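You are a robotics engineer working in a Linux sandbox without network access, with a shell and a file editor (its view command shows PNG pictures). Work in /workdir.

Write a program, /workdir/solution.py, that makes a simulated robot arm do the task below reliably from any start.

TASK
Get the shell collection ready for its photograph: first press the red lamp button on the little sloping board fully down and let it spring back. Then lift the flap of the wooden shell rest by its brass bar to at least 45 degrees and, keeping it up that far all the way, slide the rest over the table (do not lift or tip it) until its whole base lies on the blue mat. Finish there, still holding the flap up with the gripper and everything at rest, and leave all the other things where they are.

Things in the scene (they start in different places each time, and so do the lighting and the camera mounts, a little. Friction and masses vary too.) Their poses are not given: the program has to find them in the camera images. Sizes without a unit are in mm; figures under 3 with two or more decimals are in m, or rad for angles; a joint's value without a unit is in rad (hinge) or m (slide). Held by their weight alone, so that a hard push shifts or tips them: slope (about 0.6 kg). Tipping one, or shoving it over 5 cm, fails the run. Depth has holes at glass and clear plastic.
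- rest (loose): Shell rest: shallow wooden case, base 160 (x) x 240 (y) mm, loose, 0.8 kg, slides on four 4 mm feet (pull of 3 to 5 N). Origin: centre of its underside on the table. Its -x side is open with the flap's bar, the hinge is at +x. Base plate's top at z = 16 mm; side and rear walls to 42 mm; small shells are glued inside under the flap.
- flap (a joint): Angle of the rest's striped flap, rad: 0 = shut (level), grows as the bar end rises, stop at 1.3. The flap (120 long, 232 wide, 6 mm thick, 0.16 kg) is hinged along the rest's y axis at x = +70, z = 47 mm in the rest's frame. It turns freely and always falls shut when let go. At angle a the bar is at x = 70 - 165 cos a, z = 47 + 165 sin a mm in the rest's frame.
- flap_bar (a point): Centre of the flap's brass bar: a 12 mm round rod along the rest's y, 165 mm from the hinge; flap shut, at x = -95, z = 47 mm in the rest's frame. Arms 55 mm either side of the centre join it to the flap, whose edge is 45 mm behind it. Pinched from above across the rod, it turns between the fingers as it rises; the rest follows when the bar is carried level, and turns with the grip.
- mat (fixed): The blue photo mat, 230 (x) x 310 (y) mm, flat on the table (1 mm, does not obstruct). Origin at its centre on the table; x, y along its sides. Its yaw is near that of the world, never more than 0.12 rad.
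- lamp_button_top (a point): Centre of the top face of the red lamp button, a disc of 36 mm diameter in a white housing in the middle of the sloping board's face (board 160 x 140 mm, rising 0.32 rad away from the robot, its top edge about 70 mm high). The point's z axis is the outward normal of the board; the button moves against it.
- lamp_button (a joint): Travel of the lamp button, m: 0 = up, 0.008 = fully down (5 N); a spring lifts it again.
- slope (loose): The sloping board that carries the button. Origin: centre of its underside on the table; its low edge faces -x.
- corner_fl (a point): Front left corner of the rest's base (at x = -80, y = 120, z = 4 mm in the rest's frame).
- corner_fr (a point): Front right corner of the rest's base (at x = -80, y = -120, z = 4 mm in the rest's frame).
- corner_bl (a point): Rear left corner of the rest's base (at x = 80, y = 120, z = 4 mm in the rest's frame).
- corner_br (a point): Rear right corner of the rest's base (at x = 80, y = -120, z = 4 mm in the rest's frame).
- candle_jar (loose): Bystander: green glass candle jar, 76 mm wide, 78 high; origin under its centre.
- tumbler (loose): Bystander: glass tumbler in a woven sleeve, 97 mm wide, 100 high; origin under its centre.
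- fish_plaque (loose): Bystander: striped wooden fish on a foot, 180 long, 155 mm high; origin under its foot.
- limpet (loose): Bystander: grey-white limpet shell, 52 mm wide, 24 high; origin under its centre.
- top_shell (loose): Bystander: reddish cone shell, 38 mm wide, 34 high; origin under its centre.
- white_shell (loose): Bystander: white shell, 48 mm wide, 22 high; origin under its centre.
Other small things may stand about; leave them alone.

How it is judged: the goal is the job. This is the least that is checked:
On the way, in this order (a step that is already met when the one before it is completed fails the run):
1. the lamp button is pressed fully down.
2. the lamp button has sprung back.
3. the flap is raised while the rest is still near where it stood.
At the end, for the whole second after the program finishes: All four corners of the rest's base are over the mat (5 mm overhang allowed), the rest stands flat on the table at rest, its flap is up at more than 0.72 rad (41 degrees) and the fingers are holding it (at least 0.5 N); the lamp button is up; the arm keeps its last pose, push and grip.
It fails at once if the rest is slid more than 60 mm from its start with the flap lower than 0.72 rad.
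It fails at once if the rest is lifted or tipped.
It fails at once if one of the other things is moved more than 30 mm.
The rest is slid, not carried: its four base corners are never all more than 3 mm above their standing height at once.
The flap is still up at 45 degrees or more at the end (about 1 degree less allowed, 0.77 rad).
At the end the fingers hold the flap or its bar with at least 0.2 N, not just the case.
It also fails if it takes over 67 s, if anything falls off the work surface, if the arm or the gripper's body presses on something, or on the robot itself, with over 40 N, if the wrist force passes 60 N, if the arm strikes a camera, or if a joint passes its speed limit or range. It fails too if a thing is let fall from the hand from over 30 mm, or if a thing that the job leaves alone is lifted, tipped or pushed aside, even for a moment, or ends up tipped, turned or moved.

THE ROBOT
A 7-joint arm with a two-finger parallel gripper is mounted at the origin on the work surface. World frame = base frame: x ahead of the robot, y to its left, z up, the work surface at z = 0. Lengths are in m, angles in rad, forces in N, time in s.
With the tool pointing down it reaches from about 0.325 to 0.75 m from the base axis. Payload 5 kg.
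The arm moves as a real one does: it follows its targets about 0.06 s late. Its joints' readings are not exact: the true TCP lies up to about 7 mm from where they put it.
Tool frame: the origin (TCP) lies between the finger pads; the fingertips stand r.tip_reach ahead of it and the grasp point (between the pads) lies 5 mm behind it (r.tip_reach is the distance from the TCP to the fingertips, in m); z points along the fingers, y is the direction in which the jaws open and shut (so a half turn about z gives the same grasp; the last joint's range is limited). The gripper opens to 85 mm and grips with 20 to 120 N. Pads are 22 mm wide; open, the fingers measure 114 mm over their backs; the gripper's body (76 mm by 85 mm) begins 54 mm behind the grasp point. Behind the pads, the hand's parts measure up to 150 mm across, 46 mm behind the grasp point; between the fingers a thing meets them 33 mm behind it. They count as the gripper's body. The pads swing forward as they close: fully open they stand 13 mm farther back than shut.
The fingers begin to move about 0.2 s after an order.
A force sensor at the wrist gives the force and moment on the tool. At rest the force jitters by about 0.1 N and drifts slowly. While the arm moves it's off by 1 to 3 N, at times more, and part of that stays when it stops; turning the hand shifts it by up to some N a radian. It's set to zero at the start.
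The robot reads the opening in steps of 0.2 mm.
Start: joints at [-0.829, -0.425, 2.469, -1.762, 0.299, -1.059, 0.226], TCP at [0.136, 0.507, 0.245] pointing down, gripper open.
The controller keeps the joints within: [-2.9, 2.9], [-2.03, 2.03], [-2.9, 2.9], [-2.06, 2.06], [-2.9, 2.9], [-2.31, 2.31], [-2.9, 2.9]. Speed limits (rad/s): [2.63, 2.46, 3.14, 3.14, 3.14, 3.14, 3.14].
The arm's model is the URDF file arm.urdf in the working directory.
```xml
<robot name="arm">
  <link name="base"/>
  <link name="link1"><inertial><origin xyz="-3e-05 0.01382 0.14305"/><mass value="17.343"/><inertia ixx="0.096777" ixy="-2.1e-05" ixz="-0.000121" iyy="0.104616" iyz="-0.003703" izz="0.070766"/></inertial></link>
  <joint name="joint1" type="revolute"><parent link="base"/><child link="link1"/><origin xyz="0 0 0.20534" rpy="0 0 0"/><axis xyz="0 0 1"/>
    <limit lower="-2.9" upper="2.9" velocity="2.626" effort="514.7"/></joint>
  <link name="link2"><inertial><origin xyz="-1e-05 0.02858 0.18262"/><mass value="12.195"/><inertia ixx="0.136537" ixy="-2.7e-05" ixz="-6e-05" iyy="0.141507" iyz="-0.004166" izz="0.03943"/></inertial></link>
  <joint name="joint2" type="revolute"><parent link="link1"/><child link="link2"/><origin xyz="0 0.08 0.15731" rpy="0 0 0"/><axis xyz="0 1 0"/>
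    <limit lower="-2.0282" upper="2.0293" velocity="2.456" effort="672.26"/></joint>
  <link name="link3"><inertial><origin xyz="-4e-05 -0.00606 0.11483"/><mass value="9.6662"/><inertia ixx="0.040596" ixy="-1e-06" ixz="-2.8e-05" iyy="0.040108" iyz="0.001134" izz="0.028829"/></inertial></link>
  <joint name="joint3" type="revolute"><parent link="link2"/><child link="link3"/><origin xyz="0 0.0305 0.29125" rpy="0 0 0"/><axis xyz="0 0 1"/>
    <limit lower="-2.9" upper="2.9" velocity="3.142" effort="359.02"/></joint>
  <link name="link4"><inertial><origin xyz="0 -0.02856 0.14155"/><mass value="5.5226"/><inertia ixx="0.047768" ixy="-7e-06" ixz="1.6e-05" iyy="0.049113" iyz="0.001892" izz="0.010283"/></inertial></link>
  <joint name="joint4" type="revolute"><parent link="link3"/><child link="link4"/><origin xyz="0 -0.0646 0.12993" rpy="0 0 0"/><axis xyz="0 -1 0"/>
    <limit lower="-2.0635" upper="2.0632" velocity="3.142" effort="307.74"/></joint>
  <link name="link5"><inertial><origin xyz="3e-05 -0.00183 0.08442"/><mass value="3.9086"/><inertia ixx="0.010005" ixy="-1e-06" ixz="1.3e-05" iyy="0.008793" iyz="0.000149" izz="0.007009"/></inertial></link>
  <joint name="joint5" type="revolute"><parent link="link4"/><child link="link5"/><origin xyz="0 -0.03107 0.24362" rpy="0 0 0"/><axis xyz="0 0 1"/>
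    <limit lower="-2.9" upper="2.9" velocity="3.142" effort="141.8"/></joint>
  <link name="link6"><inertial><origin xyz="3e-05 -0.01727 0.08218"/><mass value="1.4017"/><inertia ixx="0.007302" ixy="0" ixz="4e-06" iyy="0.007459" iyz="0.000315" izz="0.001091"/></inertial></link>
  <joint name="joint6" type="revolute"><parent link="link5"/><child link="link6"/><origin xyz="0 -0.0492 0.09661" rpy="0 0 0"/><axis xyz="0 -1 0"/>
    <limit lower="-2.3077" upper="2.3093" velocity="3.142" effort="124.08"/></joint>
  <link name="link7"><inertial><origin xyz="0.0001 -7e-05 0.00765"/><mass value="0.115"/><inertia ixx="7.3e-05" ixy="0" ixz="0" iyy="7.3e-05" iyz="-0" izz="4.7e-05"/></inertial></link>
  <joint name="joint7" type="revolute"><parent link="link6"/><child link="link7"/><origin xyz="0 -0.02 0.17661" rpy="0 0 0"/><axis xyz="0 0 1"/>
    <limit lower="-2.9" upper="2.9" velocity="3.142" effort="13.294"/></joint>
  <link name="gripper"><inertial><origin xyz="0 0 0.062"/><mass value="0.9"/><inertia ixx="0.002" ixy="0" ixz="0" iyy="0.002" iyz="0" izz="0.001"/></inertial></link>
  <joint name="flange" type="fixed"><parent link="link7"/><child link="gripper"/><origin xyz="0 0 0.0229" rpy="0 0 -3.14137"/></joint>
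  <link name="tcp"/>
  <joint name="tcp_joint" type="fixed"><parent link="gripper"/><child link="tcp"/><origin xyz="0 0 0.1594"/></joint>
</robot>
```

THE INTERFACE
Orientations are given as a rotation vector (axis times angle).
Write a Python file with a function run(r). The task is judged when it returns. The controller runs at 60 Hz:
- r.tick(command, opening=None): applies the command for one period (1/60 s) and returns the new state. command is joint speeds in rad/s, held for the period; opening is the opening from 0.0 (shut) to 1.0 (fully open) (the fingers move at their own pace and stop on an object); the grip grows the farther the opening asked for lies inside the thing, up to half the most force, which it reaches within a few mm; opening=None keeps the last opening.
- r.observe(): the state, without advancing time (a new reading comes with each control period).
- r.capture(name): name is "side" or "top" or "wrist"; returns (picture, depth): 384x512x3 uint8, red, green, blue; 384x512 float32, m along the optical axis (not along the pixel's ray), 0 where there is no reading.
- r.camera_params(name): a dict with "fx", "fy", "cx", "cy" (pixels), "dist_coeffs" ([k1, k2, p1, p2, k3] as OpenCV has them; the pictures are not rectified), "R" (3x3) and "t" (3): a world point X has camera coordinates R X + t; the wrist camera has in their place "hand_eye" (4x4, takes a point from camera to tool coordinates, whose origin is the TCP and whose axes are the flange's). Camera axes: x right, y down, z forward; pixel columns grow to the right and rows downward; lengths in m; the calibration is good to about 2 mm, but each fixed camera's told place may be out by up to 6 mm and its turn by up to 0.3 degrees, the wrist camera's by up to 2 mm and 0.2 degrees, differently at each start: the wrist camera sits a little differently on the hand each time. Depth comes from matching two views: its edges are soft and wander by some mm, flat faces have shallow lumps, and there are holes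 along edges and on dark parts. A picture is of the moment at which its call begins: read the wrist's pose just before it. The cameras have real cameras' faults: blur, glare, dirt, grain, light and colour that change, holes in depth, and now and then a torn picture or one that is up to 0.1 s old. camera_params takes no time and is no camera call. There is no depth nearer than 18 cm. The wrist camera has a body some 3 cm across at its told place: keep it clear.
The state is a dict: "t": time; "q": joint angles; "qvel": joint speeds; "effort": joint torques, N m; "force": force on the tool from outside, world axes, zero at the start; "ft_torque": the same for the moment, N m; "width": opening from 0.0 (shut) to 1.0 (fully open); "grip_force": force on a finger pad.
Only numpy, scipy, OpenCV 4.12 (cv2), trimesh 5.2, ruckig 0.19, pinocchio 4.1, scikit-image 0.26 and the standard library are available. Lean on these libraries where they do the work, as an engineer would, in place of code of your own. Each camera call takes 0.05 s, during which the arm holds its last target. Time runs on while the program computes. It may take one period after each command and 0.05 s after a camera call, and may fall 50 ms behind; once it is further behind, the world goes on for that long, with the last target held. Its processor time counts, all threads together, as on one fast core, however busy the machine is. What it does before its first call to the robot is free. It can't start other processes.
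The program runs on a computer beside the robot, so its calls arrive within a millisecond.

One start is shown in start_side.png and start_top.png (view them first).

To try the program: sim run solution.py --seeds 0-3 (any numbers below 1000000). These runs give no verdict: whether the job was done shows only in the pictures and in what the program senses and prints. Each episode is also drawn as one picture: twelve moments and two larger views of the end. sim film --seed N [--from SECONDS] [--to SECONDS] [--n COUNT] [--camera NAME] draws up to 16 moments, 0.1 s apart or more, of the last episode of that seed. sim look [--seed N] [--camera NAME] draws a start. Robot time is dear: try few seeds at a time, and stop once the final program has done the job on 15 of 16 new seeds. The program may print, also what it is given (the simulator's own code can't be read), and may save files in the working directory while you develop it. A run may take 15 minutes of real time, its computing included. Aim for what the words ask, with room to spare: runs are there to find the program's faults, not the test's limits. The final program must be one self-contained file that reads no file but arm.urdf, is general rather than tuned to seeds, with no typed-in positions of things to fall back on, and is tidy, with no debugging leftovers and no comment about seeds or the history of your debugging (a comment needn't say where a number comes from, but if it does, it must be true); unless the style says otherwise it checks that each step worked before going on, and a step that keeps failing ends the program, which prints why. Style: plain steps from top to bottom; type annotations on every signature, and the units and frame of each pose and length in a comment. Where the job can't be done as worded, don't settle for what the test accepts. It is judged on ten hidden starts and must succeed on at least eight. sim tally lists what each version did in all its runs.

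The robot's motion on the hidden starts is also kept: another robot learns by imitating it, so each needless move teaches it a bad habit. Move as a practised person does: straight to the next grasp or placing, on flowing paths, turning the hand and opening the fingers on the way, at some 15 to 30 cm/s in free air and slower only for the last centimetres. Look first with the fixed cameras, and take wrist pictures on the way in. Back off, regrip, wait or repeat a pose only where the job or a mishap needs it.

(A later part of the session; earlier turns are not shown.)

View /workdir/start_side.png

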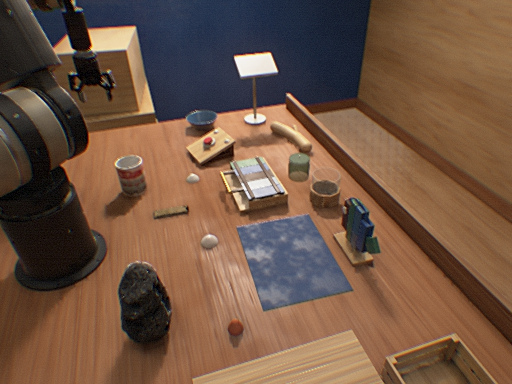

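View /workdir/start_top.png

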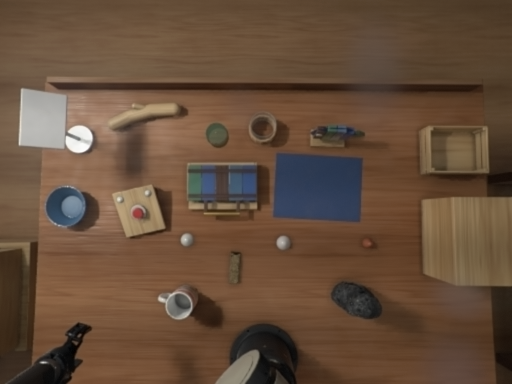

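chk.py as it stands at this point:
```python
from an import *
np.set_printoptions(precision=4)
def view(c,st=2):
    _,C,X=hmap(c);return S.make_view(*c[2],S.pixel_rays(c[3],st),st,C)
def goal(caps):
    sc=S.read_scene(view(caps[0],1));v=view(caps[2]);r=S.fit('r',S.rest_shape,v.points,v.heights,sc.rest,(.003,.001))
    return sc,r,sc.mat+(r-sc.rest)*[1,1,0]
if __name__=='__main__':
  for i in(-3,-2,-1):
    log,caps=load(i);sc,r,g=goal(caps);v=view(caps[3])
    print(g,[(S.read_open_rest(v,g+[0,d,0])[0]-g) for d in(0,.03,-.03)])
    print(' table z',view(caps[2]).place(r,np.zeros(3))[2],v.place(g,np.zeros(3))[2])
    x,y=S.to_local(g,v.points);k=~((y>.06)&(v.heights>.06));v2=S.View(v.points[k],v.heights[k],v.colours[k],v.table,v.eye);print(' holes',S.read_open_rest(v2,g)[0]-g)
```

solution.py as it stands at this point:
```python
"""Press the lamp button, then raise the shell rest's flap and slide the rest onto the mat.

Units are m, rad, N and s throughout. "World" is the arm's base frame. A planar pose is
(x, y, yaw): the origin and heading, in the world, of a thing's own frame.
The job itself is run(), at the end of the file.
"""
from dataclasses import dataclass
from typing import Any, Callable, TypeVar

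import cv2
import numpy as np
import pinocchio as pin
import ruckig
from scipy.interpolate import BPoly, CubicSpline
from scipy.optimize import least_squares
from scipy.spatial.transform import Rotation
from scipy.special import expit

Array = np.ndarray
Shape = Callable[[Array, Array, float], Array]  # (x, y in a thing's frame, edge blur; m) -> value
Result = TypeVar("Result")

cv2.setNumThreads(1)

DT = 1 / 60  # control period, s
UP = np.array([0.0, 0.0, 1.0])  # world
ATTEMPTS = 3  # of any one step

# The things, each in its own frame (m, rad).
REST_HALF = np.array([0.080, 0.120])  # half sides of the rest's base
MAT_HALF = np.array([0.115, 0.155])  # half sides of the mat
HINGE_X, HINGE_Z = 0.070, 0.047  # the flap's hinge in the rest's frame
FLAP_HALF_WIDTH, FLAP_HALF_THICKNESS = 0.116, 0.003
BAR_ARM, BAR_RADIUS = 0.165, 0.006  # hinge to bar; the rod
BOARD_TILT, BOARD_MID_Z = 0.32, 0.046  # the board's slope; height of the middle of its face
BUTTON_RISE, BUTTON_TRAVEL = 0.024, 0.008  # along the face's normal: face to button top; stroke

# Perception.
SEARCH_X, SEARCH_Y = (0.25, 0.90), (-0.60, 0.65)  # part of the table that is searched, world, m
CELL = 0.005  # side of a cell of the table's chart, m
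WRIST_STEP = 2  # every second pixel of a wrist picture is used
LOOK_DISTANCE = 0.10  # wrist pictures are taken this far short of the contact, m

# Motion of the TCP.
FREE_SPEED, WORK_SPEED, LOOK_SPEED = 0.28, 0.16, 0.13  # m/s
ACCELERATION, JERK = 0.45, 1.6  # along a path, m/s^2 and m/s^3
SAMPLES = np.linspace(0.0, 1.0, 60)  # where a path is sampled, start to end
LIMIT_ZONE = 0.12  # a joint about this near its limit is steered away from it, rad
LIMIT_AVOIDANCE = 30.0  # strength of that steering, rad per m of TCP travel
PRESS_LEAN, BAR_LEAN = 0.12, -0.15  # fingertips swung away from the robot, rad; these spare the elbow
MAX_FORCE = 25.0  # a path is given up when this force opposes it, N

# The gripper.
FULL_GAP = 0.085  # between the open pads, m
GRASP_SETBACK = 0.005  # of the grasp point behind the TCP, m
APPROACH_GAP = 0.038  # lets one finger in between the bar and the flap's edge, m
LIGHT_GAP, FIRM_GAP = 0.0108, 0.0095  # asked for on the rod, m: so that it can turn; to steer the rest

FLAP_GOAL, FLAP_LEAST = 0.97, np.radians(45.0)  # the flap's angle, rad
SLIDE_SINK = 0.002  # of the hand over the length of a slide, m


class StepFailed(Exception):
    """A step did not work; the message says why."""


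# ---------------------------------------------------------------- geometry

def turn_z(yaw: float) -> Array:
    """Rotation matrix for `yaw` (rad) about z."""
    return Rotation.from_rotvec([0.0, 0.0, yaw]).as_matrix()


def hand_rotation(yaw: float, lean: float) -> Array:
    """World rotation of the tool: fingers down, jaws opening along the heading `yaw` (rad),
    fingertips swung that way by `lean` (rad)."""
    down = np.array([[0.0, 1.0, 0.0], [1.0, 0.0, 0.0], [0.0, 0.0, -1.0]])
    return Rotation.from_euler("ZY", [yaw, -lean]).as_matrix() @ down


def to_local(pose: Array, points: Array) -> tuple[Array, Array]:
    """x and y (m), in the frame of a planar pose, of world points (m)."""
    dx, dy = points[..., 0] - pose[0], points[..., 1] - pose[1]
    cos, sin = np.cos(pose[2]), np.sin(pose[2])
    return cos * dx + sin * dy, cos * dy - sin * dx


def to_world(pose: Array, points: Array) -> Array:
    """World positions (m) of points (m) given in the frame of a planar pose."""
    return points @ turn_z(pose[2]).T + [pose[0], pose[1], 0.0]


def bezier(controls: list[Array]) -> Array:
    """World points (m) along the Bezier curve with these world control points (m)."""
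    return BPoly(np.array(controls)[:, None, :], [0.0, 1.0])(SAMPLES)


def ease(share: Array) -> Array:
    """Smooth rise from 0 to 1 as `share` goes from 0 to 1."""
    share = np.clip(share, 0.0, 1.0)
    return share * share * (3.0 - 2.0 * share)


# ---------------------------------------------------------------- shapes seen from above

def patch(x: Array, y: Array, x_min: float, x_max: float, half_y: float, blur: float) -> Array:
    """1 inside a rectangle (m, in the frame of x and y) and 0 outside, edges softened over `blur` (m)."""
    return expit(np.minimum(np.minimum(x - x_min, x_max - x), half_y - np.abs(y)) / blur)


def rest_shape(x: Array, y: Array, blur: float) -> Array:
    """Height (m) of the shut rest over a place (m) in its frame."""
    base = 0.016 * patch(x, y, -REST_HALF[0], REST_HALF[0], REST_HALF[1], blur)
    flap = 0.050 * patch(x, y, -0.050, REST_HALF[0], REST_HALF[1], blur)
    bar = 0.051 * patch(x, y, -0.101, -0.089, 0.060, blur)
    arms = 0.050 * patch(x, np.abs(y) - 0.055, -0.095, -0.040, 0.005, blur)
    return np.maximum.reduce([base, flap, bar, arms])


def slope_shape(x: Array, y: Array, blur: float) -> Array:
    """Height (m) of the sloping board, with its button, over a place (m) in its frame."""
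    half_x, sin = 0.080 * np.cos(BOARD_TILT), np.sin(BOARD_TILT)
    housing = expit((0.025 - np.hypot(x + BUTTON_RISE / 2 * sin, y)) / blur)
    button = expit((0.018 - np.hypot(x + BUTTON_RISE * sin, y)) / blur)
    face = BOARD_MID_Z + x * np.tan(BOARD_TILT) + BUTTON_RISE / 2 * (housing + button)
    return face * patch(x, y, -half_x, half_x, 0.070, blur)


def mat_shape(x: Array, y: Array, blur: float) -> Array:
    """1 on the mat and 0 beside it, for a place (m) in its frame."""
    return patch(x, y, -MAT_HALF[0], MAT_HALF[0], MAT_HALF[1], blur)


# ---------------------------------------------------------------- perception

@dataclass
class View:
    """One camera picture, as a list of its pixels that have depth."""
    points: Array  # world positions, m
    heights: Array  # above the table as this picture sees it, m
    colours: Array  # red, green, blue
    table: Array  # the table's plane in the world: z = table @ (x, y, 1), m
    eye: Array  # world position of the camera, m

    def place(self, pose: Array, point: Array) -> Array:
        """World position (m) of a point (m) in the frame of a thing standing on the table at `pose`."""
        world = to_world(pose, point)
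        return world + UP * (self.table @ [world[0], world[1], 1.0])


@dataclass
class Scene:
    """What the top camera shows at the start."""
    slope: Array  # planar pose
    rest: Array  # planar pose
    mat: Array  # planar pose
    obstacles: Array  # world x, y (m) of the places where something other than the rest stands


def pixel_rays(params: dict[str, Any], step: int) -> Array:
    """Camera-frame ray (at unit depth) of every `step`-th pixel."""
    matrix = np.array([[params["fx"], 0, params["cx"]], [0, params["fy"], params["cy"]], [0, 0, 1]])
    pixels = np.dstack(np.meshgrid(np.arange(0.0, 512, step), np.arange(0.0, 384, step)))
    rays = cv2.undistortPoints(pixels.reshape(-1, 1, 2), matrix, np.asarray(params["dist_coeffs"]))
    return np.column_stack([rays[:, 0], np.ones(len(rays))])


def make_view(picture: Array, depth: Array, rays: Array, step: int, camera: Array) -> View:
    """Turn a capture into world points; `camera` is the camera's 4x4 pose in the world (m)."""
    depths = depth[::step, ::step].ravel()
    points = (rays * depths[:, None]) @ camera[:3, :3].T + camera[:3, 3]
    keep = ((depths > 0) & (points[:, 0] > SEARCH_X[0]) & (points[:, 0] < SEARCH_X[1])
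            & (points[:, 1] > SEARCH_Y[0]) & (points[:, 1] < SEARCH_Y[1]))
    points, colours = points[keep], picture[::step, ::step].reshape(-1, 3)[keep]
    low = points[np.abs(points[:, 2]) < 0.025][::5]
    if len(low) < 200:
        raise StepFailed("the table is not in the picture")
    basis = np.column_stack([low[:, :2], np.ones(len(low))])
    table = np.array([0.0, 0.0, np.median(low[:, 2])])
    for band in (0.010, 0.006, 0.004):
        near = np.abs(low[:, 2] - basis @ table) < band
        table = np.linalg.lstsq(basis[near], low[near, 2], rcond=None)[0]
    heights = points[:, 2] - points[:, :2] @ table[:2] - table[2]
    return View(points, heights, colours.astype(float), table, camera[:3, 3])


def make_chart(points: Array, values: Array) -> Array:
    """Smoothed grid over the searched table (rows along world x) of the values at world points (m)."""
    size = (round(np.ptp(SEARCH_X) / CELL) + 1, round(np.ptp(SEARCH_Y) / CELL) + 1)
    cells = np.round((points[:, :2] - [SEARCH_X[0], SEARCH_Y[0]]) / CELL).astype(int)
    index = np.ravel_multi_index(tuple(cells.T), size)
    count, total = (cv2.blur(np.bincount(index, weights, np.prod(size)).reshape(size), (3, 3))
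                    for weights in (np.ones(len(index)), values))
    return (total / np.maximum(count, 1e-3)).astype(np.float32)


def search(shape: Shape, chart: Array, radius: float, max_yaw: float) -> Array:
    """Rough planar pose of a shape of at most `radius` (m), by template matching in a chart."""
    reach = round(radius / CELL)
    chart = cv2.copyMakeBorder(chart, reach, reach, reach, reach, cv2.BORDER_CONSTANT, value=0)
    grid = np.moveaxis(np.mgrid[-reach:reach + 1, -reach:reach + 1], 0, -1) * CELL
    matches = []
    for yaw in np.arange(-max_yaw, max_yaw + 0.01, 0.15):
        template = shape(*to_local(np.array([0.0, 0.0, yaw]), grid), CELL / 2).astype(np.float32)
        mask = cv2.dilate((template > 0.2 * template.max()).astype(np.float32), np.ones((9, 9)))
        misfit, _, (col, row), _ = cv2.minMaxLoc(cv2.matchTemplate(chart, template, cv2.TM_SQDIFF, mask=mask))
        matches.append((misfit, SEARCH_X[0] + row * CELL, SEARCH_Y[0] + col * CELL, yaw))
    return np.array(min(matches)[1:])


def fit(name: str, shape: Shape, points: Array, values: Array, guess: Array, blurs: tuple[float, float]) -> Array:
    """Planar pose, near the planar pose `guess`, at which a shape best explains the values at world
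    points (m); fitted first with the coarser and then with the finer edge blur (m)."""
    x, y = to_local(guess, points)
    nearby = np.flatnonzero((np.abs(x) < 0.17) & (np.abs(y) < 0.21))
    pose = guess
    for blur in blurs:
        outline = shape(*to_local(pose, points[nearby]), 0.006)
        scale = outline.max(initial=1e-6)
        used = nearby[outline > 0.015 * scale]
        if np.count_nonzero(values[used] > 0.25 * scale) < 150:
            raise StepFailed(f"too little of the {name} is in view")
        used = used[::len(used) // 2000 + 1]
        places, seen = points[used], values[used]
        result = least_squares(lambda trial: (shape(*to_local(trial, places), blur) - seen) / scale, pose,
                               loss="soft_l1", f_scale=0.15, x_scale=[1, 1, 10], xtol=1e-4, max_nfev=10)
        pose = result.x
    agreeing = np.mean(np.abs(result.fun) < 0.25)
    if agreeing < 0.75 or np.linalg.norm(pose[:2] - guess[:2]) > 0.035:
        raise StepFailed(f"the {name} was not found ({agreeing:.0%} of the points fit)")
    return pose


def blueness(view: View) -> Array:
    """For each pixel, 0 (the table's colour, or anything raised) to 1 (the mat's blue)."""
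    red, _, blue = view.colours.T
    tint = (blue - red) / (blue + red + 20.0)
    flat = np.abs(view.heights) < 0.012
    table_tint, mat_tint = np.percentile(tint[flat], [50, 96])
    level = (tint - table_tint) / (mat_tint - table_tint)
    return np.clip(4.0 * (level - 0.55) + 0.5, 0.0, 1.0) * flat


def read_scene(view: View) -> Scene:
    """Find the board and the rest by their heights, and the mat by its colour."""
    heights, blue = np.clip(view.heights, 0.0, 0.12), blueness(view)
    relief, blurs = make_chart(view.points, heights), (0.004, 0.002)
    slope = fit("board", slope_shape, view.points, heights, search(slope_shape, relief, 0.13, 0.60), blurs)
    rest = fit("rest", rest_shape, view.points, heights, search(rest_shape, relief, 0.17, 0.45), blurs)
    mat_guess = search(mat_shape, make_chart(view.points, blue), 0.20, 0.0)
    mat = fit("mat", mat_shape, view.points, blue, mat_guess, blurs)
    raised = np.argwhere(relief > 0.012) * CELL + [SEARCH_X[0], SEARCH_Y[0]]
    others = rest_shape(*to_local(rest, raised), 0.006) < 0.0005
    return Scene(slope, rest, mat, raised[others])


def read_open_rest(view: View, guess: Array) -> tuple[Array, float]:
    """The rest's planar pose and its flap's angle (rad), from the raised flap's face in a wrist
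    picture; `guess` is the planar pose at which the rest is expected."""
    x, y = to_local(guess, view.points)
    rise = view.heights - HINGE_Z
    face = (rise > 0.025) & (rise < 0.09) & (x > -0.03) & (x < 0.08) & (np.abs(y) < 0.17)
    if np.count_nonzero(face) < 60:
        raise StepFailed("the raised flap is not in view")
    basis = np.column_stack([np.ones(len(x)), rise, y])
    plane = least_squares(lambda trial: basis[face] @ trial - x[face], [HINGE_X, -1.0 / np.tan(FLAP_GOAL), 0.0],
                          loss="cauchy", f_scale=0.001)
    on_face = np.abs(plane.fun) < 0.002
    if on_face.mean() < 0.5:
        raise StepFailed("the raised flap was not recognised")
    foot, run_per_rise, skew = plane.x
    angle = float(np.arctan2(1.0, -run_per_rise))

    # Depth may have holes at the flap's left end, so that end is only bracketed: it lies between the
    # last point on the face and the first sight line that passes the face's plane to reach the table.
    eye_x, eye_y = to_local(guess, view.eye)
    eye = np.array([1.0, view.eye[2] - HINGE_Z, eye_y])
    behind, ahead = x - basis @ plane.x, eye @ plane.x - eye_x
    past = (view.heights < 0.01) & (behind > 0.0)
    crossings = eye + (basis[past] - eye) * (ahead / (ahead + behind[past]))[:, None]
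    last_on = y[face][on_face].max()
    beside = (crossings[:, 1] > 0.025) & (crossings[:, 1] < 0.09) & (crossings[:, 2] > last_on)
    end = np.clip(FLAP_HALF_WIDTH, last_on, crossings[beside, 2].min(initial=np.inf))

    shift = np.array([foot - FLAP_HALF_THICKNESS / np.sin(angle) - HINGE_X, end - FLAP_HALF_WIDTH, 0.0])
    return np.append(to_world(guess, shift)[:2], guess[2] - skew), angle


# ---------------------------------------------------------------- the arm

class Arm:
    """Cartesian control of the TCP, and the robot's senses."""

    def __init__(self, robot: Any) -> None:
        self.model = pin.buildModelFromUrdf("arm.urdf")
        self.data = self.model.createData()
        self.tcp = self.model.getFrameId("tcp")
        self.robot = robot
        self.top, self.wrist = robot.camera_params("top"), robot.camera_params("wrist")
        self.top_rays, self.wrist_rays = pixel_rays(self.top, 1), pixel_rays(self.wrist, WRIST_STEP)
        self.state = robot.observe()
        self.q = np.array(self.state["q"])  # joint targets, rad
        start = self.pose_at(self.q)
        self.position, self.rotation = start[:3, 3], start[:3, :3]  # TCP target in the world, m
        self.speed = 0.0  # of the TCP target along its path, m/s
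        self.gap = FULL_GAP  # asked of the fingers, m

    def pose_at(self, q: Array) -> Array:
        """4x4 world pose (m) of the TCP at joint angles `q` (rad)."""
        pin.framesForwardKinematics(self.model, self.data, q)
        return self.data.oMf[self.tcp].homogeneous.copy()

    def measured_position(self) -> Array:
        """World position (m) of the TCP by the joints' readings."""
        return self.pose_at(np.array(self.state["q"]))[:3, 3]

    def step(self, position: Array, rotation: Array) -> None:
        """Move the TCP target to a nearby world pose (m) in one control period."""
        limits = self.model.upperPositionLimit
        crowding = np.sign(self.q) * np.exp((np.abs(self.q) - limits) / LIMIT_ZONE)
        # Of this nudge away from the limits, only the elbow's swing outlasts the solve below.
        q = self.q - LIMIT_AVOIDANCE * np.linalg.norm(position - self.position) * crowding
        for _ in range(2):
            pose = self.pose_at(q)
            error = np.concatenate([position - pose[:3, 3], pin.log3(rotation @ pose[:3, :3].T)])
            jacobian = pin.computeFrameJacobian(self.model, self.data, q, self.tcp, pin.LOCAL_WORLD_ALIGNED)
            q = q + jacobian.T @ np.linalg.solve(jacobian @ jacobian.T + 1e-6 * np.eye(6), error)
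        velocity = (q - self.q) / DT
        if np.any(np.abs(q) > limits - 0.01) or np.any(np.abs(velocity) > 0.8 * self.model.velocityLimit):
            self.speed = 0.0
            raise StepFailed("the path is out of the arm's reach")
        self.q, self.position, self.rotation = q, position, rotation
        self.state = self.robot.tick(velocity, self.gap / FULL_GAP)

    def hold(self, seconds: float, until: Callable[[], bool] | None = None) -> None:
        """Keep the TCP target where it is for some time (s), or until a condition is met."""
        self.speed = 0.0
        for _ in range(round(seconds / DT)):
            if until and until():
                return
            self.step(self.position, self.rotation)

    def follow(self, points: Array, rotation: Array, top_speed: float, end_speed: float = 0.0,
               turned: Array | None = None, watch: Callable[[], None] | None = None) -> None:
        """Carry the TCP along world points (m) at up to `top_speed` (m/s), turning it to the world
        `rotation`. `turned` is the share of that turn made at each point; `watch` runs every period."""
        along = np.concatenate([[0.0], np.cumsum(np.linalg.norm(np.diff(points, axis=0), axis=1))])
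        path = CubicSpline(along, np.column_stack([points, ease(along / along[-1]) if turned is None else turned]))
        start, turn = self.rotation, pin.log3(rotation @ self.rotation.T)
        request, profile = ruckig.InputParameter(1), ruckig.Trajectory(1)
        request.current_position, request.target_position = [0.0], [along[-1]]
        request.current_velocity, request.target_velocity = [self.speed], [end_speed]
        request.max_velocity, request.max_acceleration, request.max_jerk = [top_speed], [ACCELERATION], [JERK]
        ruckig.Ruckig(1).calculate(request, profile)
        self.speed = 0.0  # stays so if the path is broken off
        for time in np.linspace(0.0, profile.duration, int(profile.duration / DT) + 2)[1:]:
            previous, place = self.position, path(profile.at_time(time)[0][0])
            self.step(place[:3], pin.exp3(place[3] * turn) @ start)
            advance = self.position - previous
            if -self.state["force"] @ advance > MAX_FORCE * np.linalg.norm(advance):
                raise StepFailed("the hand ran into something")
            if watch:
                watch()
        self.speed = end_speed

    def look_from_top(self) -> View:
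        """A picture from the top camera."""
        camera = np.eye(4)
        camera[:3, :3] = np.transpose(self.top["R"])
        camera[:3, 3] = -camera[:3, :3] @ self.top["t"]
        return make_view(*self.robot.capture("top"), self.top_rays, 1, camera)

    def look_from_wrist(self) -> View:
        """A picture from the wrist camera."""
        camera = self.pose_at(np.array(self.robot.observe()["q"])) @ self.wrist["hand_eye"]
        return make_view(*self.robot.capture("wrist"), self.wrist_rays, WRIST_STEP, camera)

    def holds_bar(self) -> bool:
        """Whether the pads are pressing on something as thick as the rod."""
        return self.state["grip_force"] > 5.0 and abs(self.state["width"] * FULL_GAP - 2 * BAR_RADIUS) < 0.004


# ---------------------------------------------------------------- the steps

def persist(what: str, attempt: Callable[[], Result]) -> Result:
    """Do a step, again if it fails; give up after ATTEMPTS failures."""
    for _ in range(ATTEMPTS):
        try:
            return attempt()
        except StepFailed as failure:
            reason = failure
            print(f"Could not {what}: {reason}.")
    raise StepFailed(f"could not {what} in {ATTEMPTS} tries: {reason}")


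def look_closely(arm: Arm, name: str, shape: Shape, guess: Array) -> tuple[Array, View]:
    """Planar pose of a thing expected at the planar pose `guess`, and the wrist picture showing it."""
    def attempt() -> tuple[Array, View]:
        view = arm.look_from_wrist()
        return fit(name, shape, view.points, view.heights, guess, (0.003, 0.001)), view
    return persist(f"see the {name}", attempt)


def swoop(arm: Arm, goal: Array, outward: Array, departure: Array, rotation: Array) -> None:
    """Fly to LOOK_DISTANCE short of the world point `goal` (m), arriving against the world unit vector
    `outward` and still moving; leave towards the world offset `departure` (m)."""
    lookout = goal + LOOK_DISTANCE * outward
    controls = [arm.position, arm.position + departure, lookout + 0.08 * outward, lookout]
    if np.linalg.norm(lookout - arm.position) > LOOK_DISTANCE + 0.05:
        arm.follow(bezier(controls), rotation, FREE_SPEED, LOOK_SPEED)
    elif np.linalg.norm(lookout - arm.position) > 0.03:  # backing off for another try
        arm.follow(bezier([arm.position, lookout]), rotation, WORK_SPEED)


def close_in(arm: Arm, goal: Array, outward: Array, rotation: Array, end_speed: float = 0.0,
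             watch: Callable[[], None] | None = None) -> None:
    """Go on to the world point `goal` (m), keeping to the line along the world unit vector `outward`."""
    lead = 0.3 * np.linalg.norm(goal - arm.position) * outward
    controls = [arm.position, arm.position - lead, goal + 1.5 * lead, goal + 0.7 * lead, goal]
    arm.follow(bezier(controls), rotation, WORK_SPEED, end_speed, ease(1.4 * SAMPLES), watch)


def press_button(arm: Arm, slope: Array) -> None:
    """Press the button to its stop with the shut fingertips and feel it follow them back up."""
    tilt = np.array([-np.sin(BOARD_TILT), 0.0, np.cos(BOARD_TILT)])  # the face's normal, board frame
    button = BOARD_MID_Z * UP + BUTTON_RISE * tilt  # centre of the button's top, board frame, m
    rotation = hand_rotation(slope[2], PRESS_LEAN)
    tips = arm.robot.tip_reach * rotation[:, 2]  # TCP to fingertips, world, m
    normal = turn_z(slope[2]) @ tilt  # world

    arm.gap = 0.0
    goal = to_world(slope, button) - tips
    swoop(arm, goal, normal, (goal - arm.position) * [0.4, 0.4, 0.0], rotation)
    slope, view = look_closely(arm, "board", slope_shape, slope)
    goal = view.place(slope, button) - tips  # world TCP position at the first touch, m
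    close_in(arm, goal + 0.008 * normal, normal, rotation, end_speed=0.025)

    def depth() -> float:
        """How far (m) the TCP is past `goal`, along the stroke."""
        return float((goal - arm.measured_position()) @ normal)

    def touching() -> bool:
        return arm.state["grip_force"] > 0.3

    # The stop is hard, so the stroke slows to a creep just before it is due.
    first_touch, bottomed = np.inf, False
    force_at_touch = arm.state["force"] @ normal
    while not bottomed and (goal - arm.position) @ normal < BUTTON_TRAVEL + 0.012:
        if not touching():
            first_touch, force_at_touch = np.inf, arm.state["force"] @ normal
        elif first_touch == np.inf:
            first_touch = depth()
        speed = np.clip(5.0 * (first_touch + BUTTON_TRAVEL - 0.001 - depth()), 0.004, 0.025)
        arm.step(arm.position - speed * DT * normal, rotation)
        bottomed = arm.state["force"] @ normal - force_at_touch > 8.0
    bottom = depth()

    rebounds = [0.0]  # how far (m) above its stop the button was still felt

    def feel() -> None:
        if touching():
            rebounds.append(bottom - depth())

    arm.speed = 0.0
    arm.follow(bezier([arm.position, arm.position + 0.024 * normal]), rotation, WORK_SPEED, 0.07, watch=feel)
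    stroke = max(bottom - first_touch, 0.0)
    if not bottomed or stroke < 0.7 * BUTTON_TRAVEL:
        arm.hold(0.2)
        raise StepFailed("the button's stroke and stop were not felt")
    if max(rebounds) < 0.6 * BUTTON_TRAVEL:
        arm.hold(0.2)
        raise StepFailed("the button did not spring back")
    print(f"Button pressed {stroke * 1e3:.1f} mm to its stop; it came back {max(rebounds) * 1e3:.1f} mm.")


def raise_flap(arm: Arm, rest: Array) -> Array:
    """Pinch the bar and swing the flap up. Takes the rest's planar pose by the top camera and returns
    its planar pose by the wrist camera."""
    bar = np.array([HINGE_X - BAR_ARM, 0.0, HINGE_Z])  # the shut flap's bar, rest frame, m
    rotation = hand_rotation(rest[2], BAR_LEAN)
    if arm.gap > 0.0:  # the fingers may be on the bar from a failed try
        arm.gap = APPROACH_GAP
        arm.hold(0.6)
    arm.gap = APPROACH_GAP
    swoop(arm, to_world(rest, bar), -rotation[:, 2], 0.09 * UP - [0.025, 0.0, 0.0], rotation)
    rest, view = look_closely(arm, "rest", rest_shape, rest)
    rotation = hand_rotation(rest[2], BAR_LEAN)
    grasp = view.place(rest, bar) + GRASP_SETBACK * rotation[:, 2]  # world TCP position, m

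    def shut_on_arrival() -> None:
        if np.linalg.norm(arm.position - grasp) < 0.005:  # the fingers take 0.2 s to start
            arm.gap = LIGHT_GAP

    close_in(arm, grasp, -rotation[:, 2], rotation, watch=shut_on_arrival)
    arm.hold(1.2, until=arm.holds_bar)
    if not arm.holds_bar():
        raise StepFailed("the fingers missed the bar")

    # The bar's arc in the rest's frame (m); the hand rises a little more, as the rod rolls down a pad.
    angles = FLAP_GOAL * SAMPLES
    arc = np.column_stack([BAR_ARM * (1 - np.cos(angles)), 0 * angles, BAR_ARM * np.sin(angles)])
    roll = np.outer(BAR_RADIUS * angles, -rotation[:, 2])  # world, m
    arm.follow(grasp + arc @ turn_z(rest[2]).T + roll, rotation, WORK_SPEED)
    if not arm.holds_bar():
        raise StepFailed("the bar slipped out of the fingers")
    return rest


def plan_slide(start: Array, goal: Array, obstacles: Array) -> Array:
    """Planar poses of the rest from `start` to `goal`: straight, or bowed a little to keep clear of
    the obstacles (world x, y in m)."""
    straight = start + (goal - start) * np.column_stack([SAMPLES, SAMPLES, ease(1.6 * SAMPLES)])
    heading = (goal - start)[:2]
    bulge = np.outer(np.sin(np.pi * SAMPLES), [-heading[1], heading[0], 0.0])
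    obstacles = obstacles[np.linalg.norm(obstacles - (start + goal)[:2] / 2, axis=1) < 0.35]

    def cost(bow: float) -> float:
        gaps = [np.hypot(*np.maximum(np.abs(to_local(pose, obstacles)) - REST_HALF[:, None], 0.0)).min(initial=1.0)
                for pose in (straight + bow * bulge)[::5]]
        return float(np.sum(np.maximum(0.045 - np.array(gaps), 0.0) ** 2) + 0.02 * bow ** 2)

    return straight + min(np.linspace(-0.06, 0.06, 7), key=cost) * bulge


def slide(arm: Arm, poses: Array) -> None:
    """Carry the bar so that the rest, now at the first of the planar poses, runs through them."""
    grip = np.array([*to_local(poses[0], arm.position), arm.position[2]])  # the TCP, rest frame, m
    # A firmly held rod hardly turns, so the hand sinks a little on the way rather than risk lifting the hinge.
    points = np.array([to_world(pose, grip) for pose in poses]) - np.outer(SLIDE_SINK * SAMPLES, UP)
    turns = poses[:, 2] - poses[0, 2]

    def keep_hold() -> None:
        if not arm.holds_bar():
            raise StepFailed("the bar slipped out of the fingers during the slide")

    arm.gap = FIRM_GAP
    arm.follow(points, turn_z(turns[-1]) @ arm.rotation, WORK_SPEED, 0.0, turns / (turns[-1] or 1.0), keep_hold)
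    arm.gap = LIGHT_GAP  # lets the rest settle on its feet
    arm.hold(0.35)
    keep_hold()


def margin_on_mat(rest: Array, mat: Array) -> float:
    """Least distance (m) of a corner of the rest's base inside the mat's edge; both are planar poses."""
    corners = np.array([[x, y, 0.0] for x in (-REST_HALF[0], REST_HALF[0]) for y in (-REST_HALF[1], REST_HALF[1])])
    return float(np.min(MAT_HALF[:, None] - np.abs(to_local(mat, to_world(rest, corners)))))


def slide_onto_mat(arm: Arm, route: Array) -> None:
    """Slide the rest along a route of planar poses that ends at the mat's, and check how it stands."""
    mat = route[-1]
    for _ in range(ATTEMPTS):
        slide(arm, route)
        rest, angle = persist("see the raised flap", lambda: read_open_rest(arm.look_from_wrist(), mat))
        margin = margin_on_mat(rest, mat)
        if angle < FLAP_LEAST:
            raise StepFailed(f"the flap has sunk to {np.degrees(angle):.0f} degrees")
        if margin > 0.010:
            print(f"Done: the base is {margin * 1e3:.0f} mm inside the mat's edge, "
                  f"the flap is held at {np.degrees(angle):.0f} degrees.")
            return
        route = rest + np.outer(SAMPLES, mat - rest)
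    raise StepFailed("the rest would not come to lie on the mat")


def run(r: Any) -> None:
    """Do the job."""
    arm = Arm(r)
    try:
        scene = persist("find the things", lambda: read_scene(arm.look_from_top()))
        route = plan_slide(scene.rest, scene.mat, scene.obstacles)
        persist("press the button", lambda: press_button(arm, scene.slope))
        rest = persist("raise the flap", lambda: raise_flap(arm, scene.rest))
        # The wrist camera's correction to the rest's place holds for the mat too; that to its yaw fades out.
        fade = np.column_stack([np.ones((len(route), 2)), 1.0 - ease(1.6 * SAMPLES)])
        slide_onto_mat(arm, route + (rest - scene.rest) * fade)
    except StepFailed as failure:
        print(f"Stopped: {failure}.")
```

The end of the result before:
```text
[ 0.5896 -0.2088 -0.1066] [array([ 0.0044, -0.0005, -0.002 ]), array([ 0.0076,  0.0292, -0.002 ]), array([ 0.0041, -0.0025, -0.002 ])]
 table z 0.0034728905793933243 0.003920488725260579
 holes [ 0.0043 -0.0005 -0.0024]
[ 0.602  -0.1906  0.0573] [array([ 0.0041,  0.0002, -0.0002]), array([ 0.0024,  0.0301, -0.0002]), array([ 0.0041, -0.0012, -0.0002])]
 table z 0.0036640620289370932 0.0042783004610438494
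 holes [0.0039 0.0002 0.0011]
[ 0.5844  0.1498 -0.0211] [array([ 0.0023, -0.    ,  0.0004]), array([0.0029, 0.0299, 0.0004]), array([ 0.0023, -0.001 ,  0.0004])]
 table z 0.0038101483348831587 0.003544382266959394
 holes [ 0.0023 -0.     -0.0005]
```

```bash
cd /workdir; sed -i 's/behind, ahead = x - basis @ plane.x, eye @ plane.x - eye_x/behind, ahead = basis @ plane.x - x, eye_x - eye @ plane.x/' solution.py; python chk.py; cat solution.py rec.py > x.py; sim run x.py --seeds 1,3,4,5
```

```text
[ 0.5896 -0.2088 -0.1066] [array([ 0.0043, -0.001 , -0.002 ]), array([ 0.0044, -0.001 , -0.002 ]), array([ 0.0041, -0.0025, -0.002 ])]
 table z 0.0034728905793933243 0.003920488725260579
 holes [ 0.0043 -0.001  -0.0024]
[ 0.602  -0.1906  0.0573] [array([ 0.0041,  0.0002, -0.0002]), array([ 0.0041,  0.0002, -0.0002]), array([ 0.0041, -0.0012, -0.0002])]
 table z 0.0036640620289370932 0.0042783004610438494
 holes [0.004  0.0002 0.0011]
[ 0.5844  0.1498 -0.0211] [array([ 0.0023, -0.0003,  0.0004]), array([ 0.0023, -0.0003,  0.0004]), array([ 0.0023, -0.001 ,  0.0004])]
 table z 0.0038101483348831587 0.003544382266959394
 holes [ 0.0022 -0.0004 -0.0005]
seed 1: ran (15.27 s, 0.09 s of it while the program computed)
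  peaks (forces smoothed over 0.04 s; joint_speed as a share of its limit): {'wrist_N': 14.73, 'joint_speed': 0.3}
  printed:
    Button pressed 8.2 mm to its stop; it came back 7.4 mm.
    Done: the base is 30 mm inside the mat's edge, the flap is held at 54 degrees.
    data/r1799216114.37.pkl
seed 3: ran (14.9 s, 0.1 s of it while the program computed)
  peaks (forces smoothed over 0.04 s; joint_speed as a share of its limit): {'wrist_N': 13.58, 'joint_speed': 0.31}
  printed:
    Button pressed 8.2 mm to its stop; it came back 7.5 mm.
    Done: the base is 29 mm inside the mat's edge, the flap is held at 54 degrees.
    data/r1799216114.19.pkl
seed 4: ran (13.92 s, 0.1 s of it while the program computed)
  peaks (forces smoothed over 0.04 s; joint_speed as a share of its limit): {'wrist_N': 16.09, 'joint_speed': 0.23}
  printed:
    Button pressed 8.0 mm to its stop; it came back 8.4 mm.
    Done: the base is 28 mm inside the mat's edge, the flap is held at 53 degrees.
    data/r1799216113.93.pkl
seed 5: ran (15.42 s, 0.07 s of it while the program computed)
  peaks (forces smoothed over 0.04 s; joint_speed as a share of its limit): {'wrist_N': 13.93, 'joint_speed': 0.26}
  printed:
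    Button pressed 8.0 mm to its stop; it came back 8.4 mm.
    Done: the base is 28 mm inside the mat's edge, the flap is held at 53 degrees.
    data/r1799216115.50.pkl
seed 1 drawn, picture: /workdir/pics/film_20_1.png
seed 3 drawn, picture: /workdir/pics/film_20_3.png
seed 4 drawn, picture: /workdir/pics/film_20_4.png
seed 5 drawn, picture: /workdir/pics/film_20_5.png
4 run
```

```bash
cd /workdir; cat > pl.py <<'E'
from chk import *
rows=[];n=int(sys.argv[1])
for i in range(-n,0):
    log,caps=load(i);t=np.array([s['t'] for s in log]);P=np.array([fk(s['q'])[:3,3] for s in log]);F=np.array([s['force'] for s in log])
    V=np.linalg.norm(np.gradient(P,t,axis=0),axis=1);G=np.array([s['grip_force'] for s in log]);W=np.array([s['width'] for s in log])
    im=np.full((400,1600,3),255,'u1')
    for k in range(16):cv2.line(im,(k*100,0),(k*100,400),(225,)*3)
    for k in range(30,400,50):cv2.line(im,(0,k),(1600,k),(225,)*3)
    def pl(y,c):cv2.polylines(im,[np.c_[t*100,y].astype('i4')],False,c,1,cv2.LINE_AA)
    pl(180-V*500,(0,0,0));pl(180-G*2,(200,0,200));pl(180-W*100,(0,160,200))
    for k,c in enumerate([(0,0,255),(0,160,0),(255,0,0)]):pl(330-F[:,k]*10,c)
    rows.append(im)
    sc,r,g=goal(caps);v=view(caps[3],1);p,a=S.read_open_rest(v,g);x,y=S.to_local(p,v.points);h=v.heights
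    fr=(x>-.076)&(x<-.06)&(y>.03)&(y<.11);re=(x>.073)&(x<.082)&(abs(y)<.1)&(h>.03)
    v0=view(caps[2],1);x0,y0=S.to_local(r,v0.points);re0=(x0>.073)&(x0<.082)&(abs(y0)<.1)&(v0.heights>.03)
    print('plate',np.median(h[fr]).round(4),'rear wall',np.median(h[re]).round(4),'before',np.median(v0.heights[re0]).round(4),p-g,r-sc.rest,F[-1])
cv2.imwrite('pics/a.png',np.vstack(rows))
E
python pl.py 4
```

View /workdir/pics/a.png

```text
plate 0.0158 rear wall 0.042 before 0.0422 [ 0.0059 -0.0022  0.004 ] [ 0.008  -0.0001 -0.0056] [ 1.5805 -0.6881 -2.7805]
plate 0.016 rear wall 0.0421 before 0.0422 [ 0.0055 -0.0008 -0.0022] [ 0.0049  0.0011 -0.0249] [ 0.8923 -1.0558 -4.0552]
plate 0.0159 rear wall 0.0422 before 0.0425 [ 0.0048 -0.0006  0.0013] [ 0.0059 -0.0076 -0.0297] [ 1.7439 -0.705  -3.6131]
plate 0.0159 rear wall 0.042 before 0.042 [ 0.006  -0.0014 -0.0044] [ 0.0066 -0.0011  0.0041] [ 1.3723 -1.4583 -3.0117]
```

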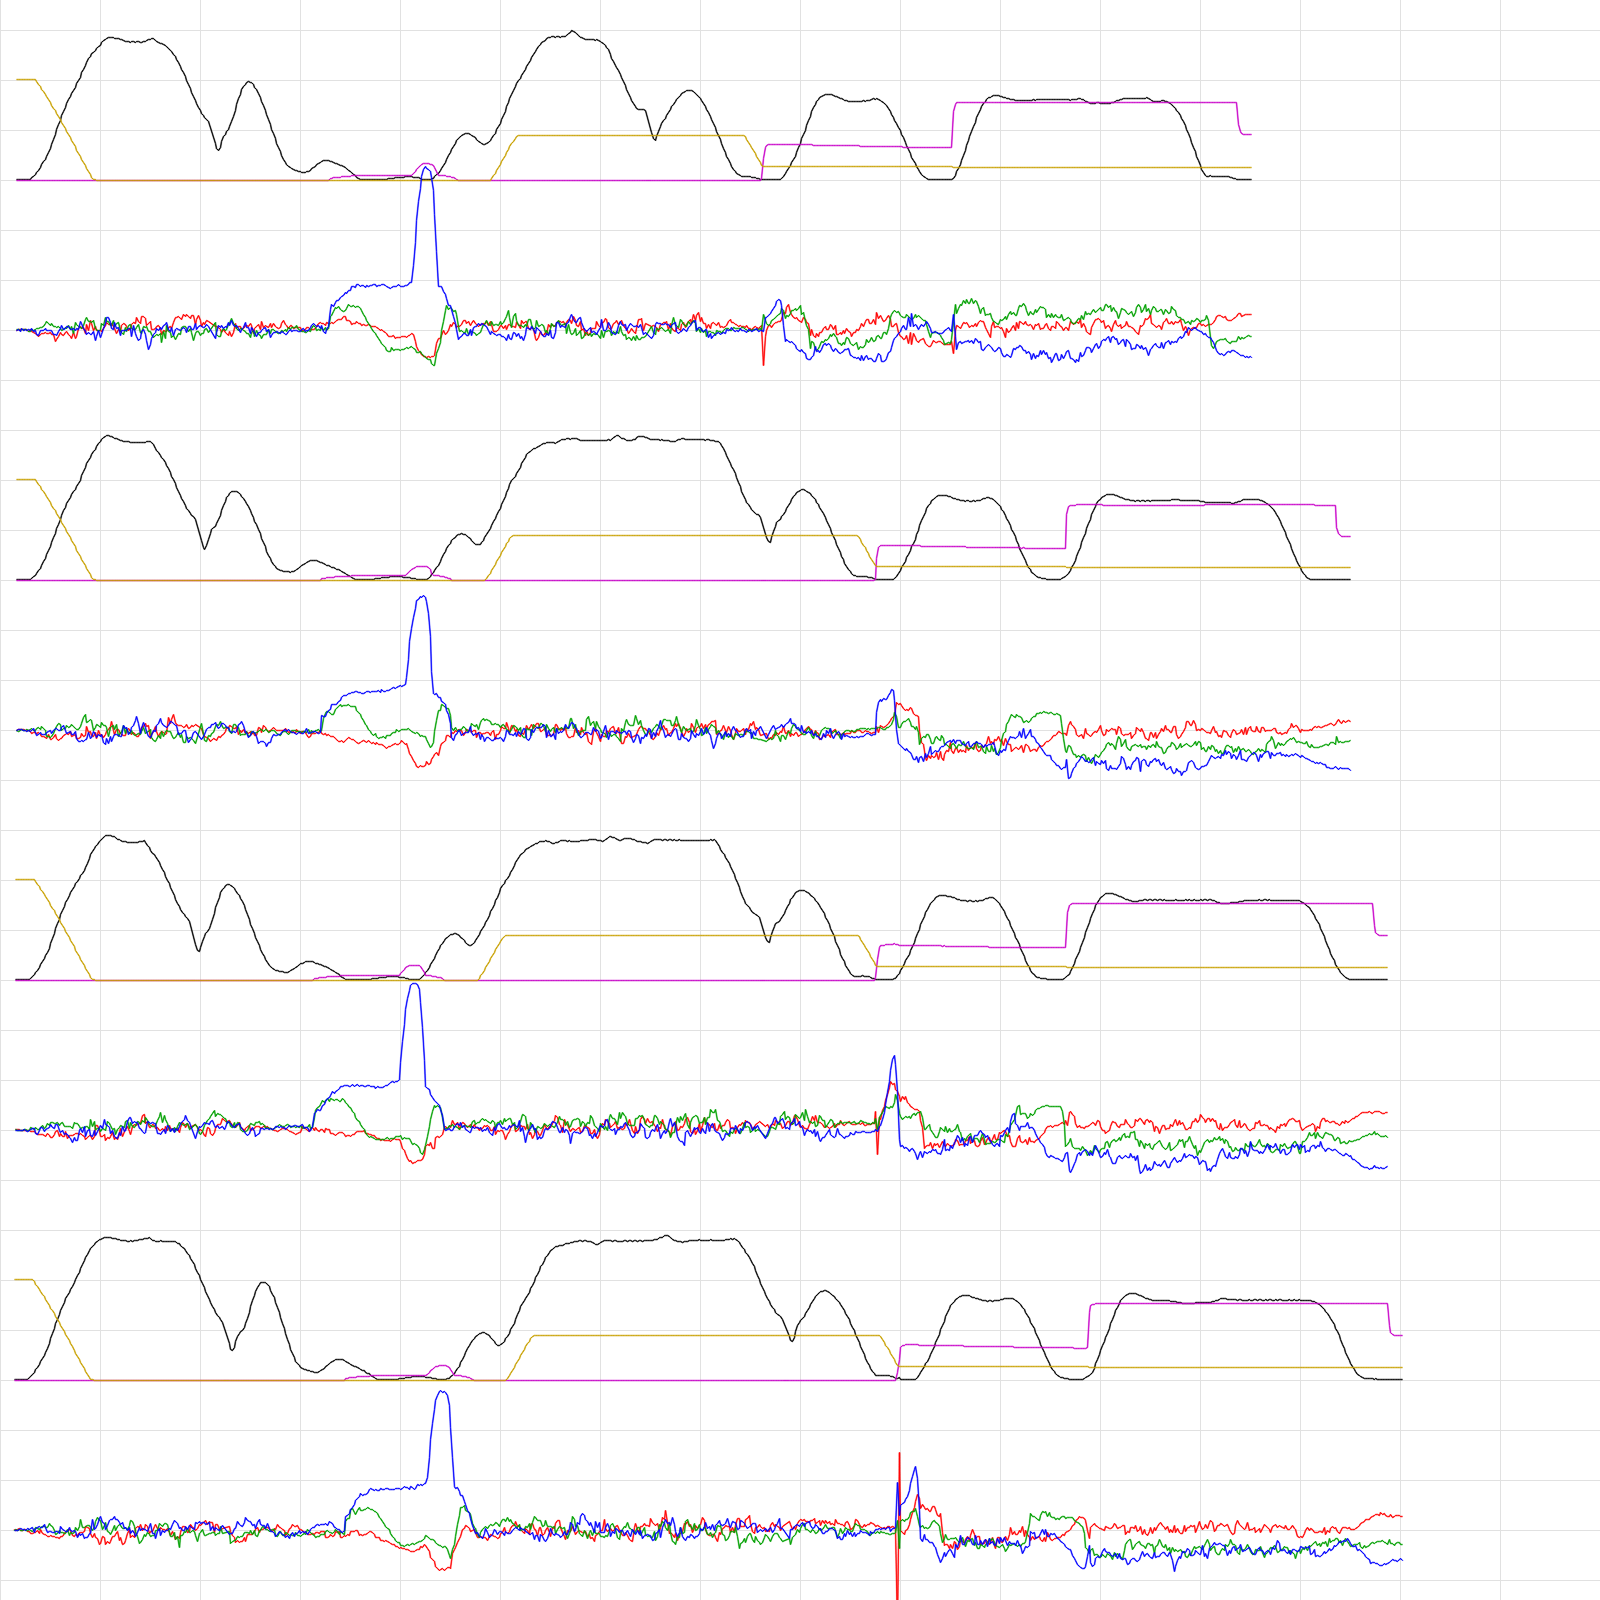

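```bash
cd /workdir; python - <<'E'
s=open('solution.py').read()
a="""        speed = np.clip(5.0 * (first_touch + BUTTON_TRAVEL - 0.001 - depth()), 0.004, 0.025)
"""
assert a in s
s=s.replace(a,"""        to_stop = min(first_touch, 0.003) + BUTTON_TRAVEL - depth()
        speed = np.clip(5.0 * (to_stop - 0.001), 0.004, 0.025)
""")
open('solution.py','w').write(s)
E
cat > inj.py <<'E'

_lc=look_closely; _seen=set()
def look_closely(arm,name,shape,guess):
    p,v=_lc(arm,name,shape,guess)
    if name not in _seen:
        _seen.add(name); p=p+([0,.033,0] if name=='board' else [-.03,0,0])
    return p,v
_hb=Arm.holds_bar; _n=[0]
def hb(self):
    if self.gap==FIRM_GAP:
        _n[0]+=1
        if _n[0]%30==0: self.robot.capture('wrist')
    return _hb(self)
Arm.holds_bar=hb
E
cat solution.py inj.py rec.py > x.py; sim run x.py --seeds 6,7
python - <<'E'
from chk import *
for i in(-2,-1):
  log,caps=load(i);print()
  for c in caps[5:-1]:
    v=view(c,1);T=fk(c[1]['q']);yaw=np.arctan2(T[1,1],T[0,1]);g=np.array([T[0,3]+.024*np.cos(yaw),T[1,3]+.024*np.sin(yaw),yaw])
    p,a=S.read_open_rest(v,g);x,y=S.to_local(p,v.points);h=v.heights
    fr=(x>-.076)&(x<-.06)&(y>.05)&(y<.11);re=(x>.073)&(x<.082)&(h>.03)
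    print(round(c[1]['t'],2),'angle',round(np.degrees(a),1),'plate',np.median(h[fr]).round(4),'rear',[np.median(h[re&(abs(y-k)<.025)]).round(4) for k in(.085,0,-.06)],'yaw lag',round(p[2]-yaw,3))
E
```

```text
seed 6: stopped at 13.04 s: the force at the wrist passed 60 N (13.04 s, 0.09 s of it while the program computed)
  peaks (forces smoothed over 0.04 s; joint_speed as a share of its limit): {'wrist_N': 64.19, 'joint_speed': 0.27}
  printed:
    Could not press the button: the button's stroke and stop were not felt.
    Button pressed 8.2 mm to its stop; it came back 7.4 mm.
    Could not raise the flap: the hand ran into something.
    data/r1799216230.58.pkl
seed 7: stopped at 13.78 s: the force at the wrist passed 60 N (13.78 s, 0.09 s of it while the program computed)
  peaks (forces smoothed over 0.04 s; joint_speed as a share of its limit): {'wrist_N': 64.09, 'joint_speed': 0.28}
  printed:
    Could not press the button: the button's stroke and stop were not felt.
    Button pressed 8.0 mm to its stop; it came back 7.3 mm.
    Could not raise the flap: the hand ran into something.
    data/r1799216232.21.pkl
seed 6 drawn, picture: /workdir/pics/film_22_6.png
seed 7 drawn, picture: /workdir/pics/film_22_7.png
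2 run
```

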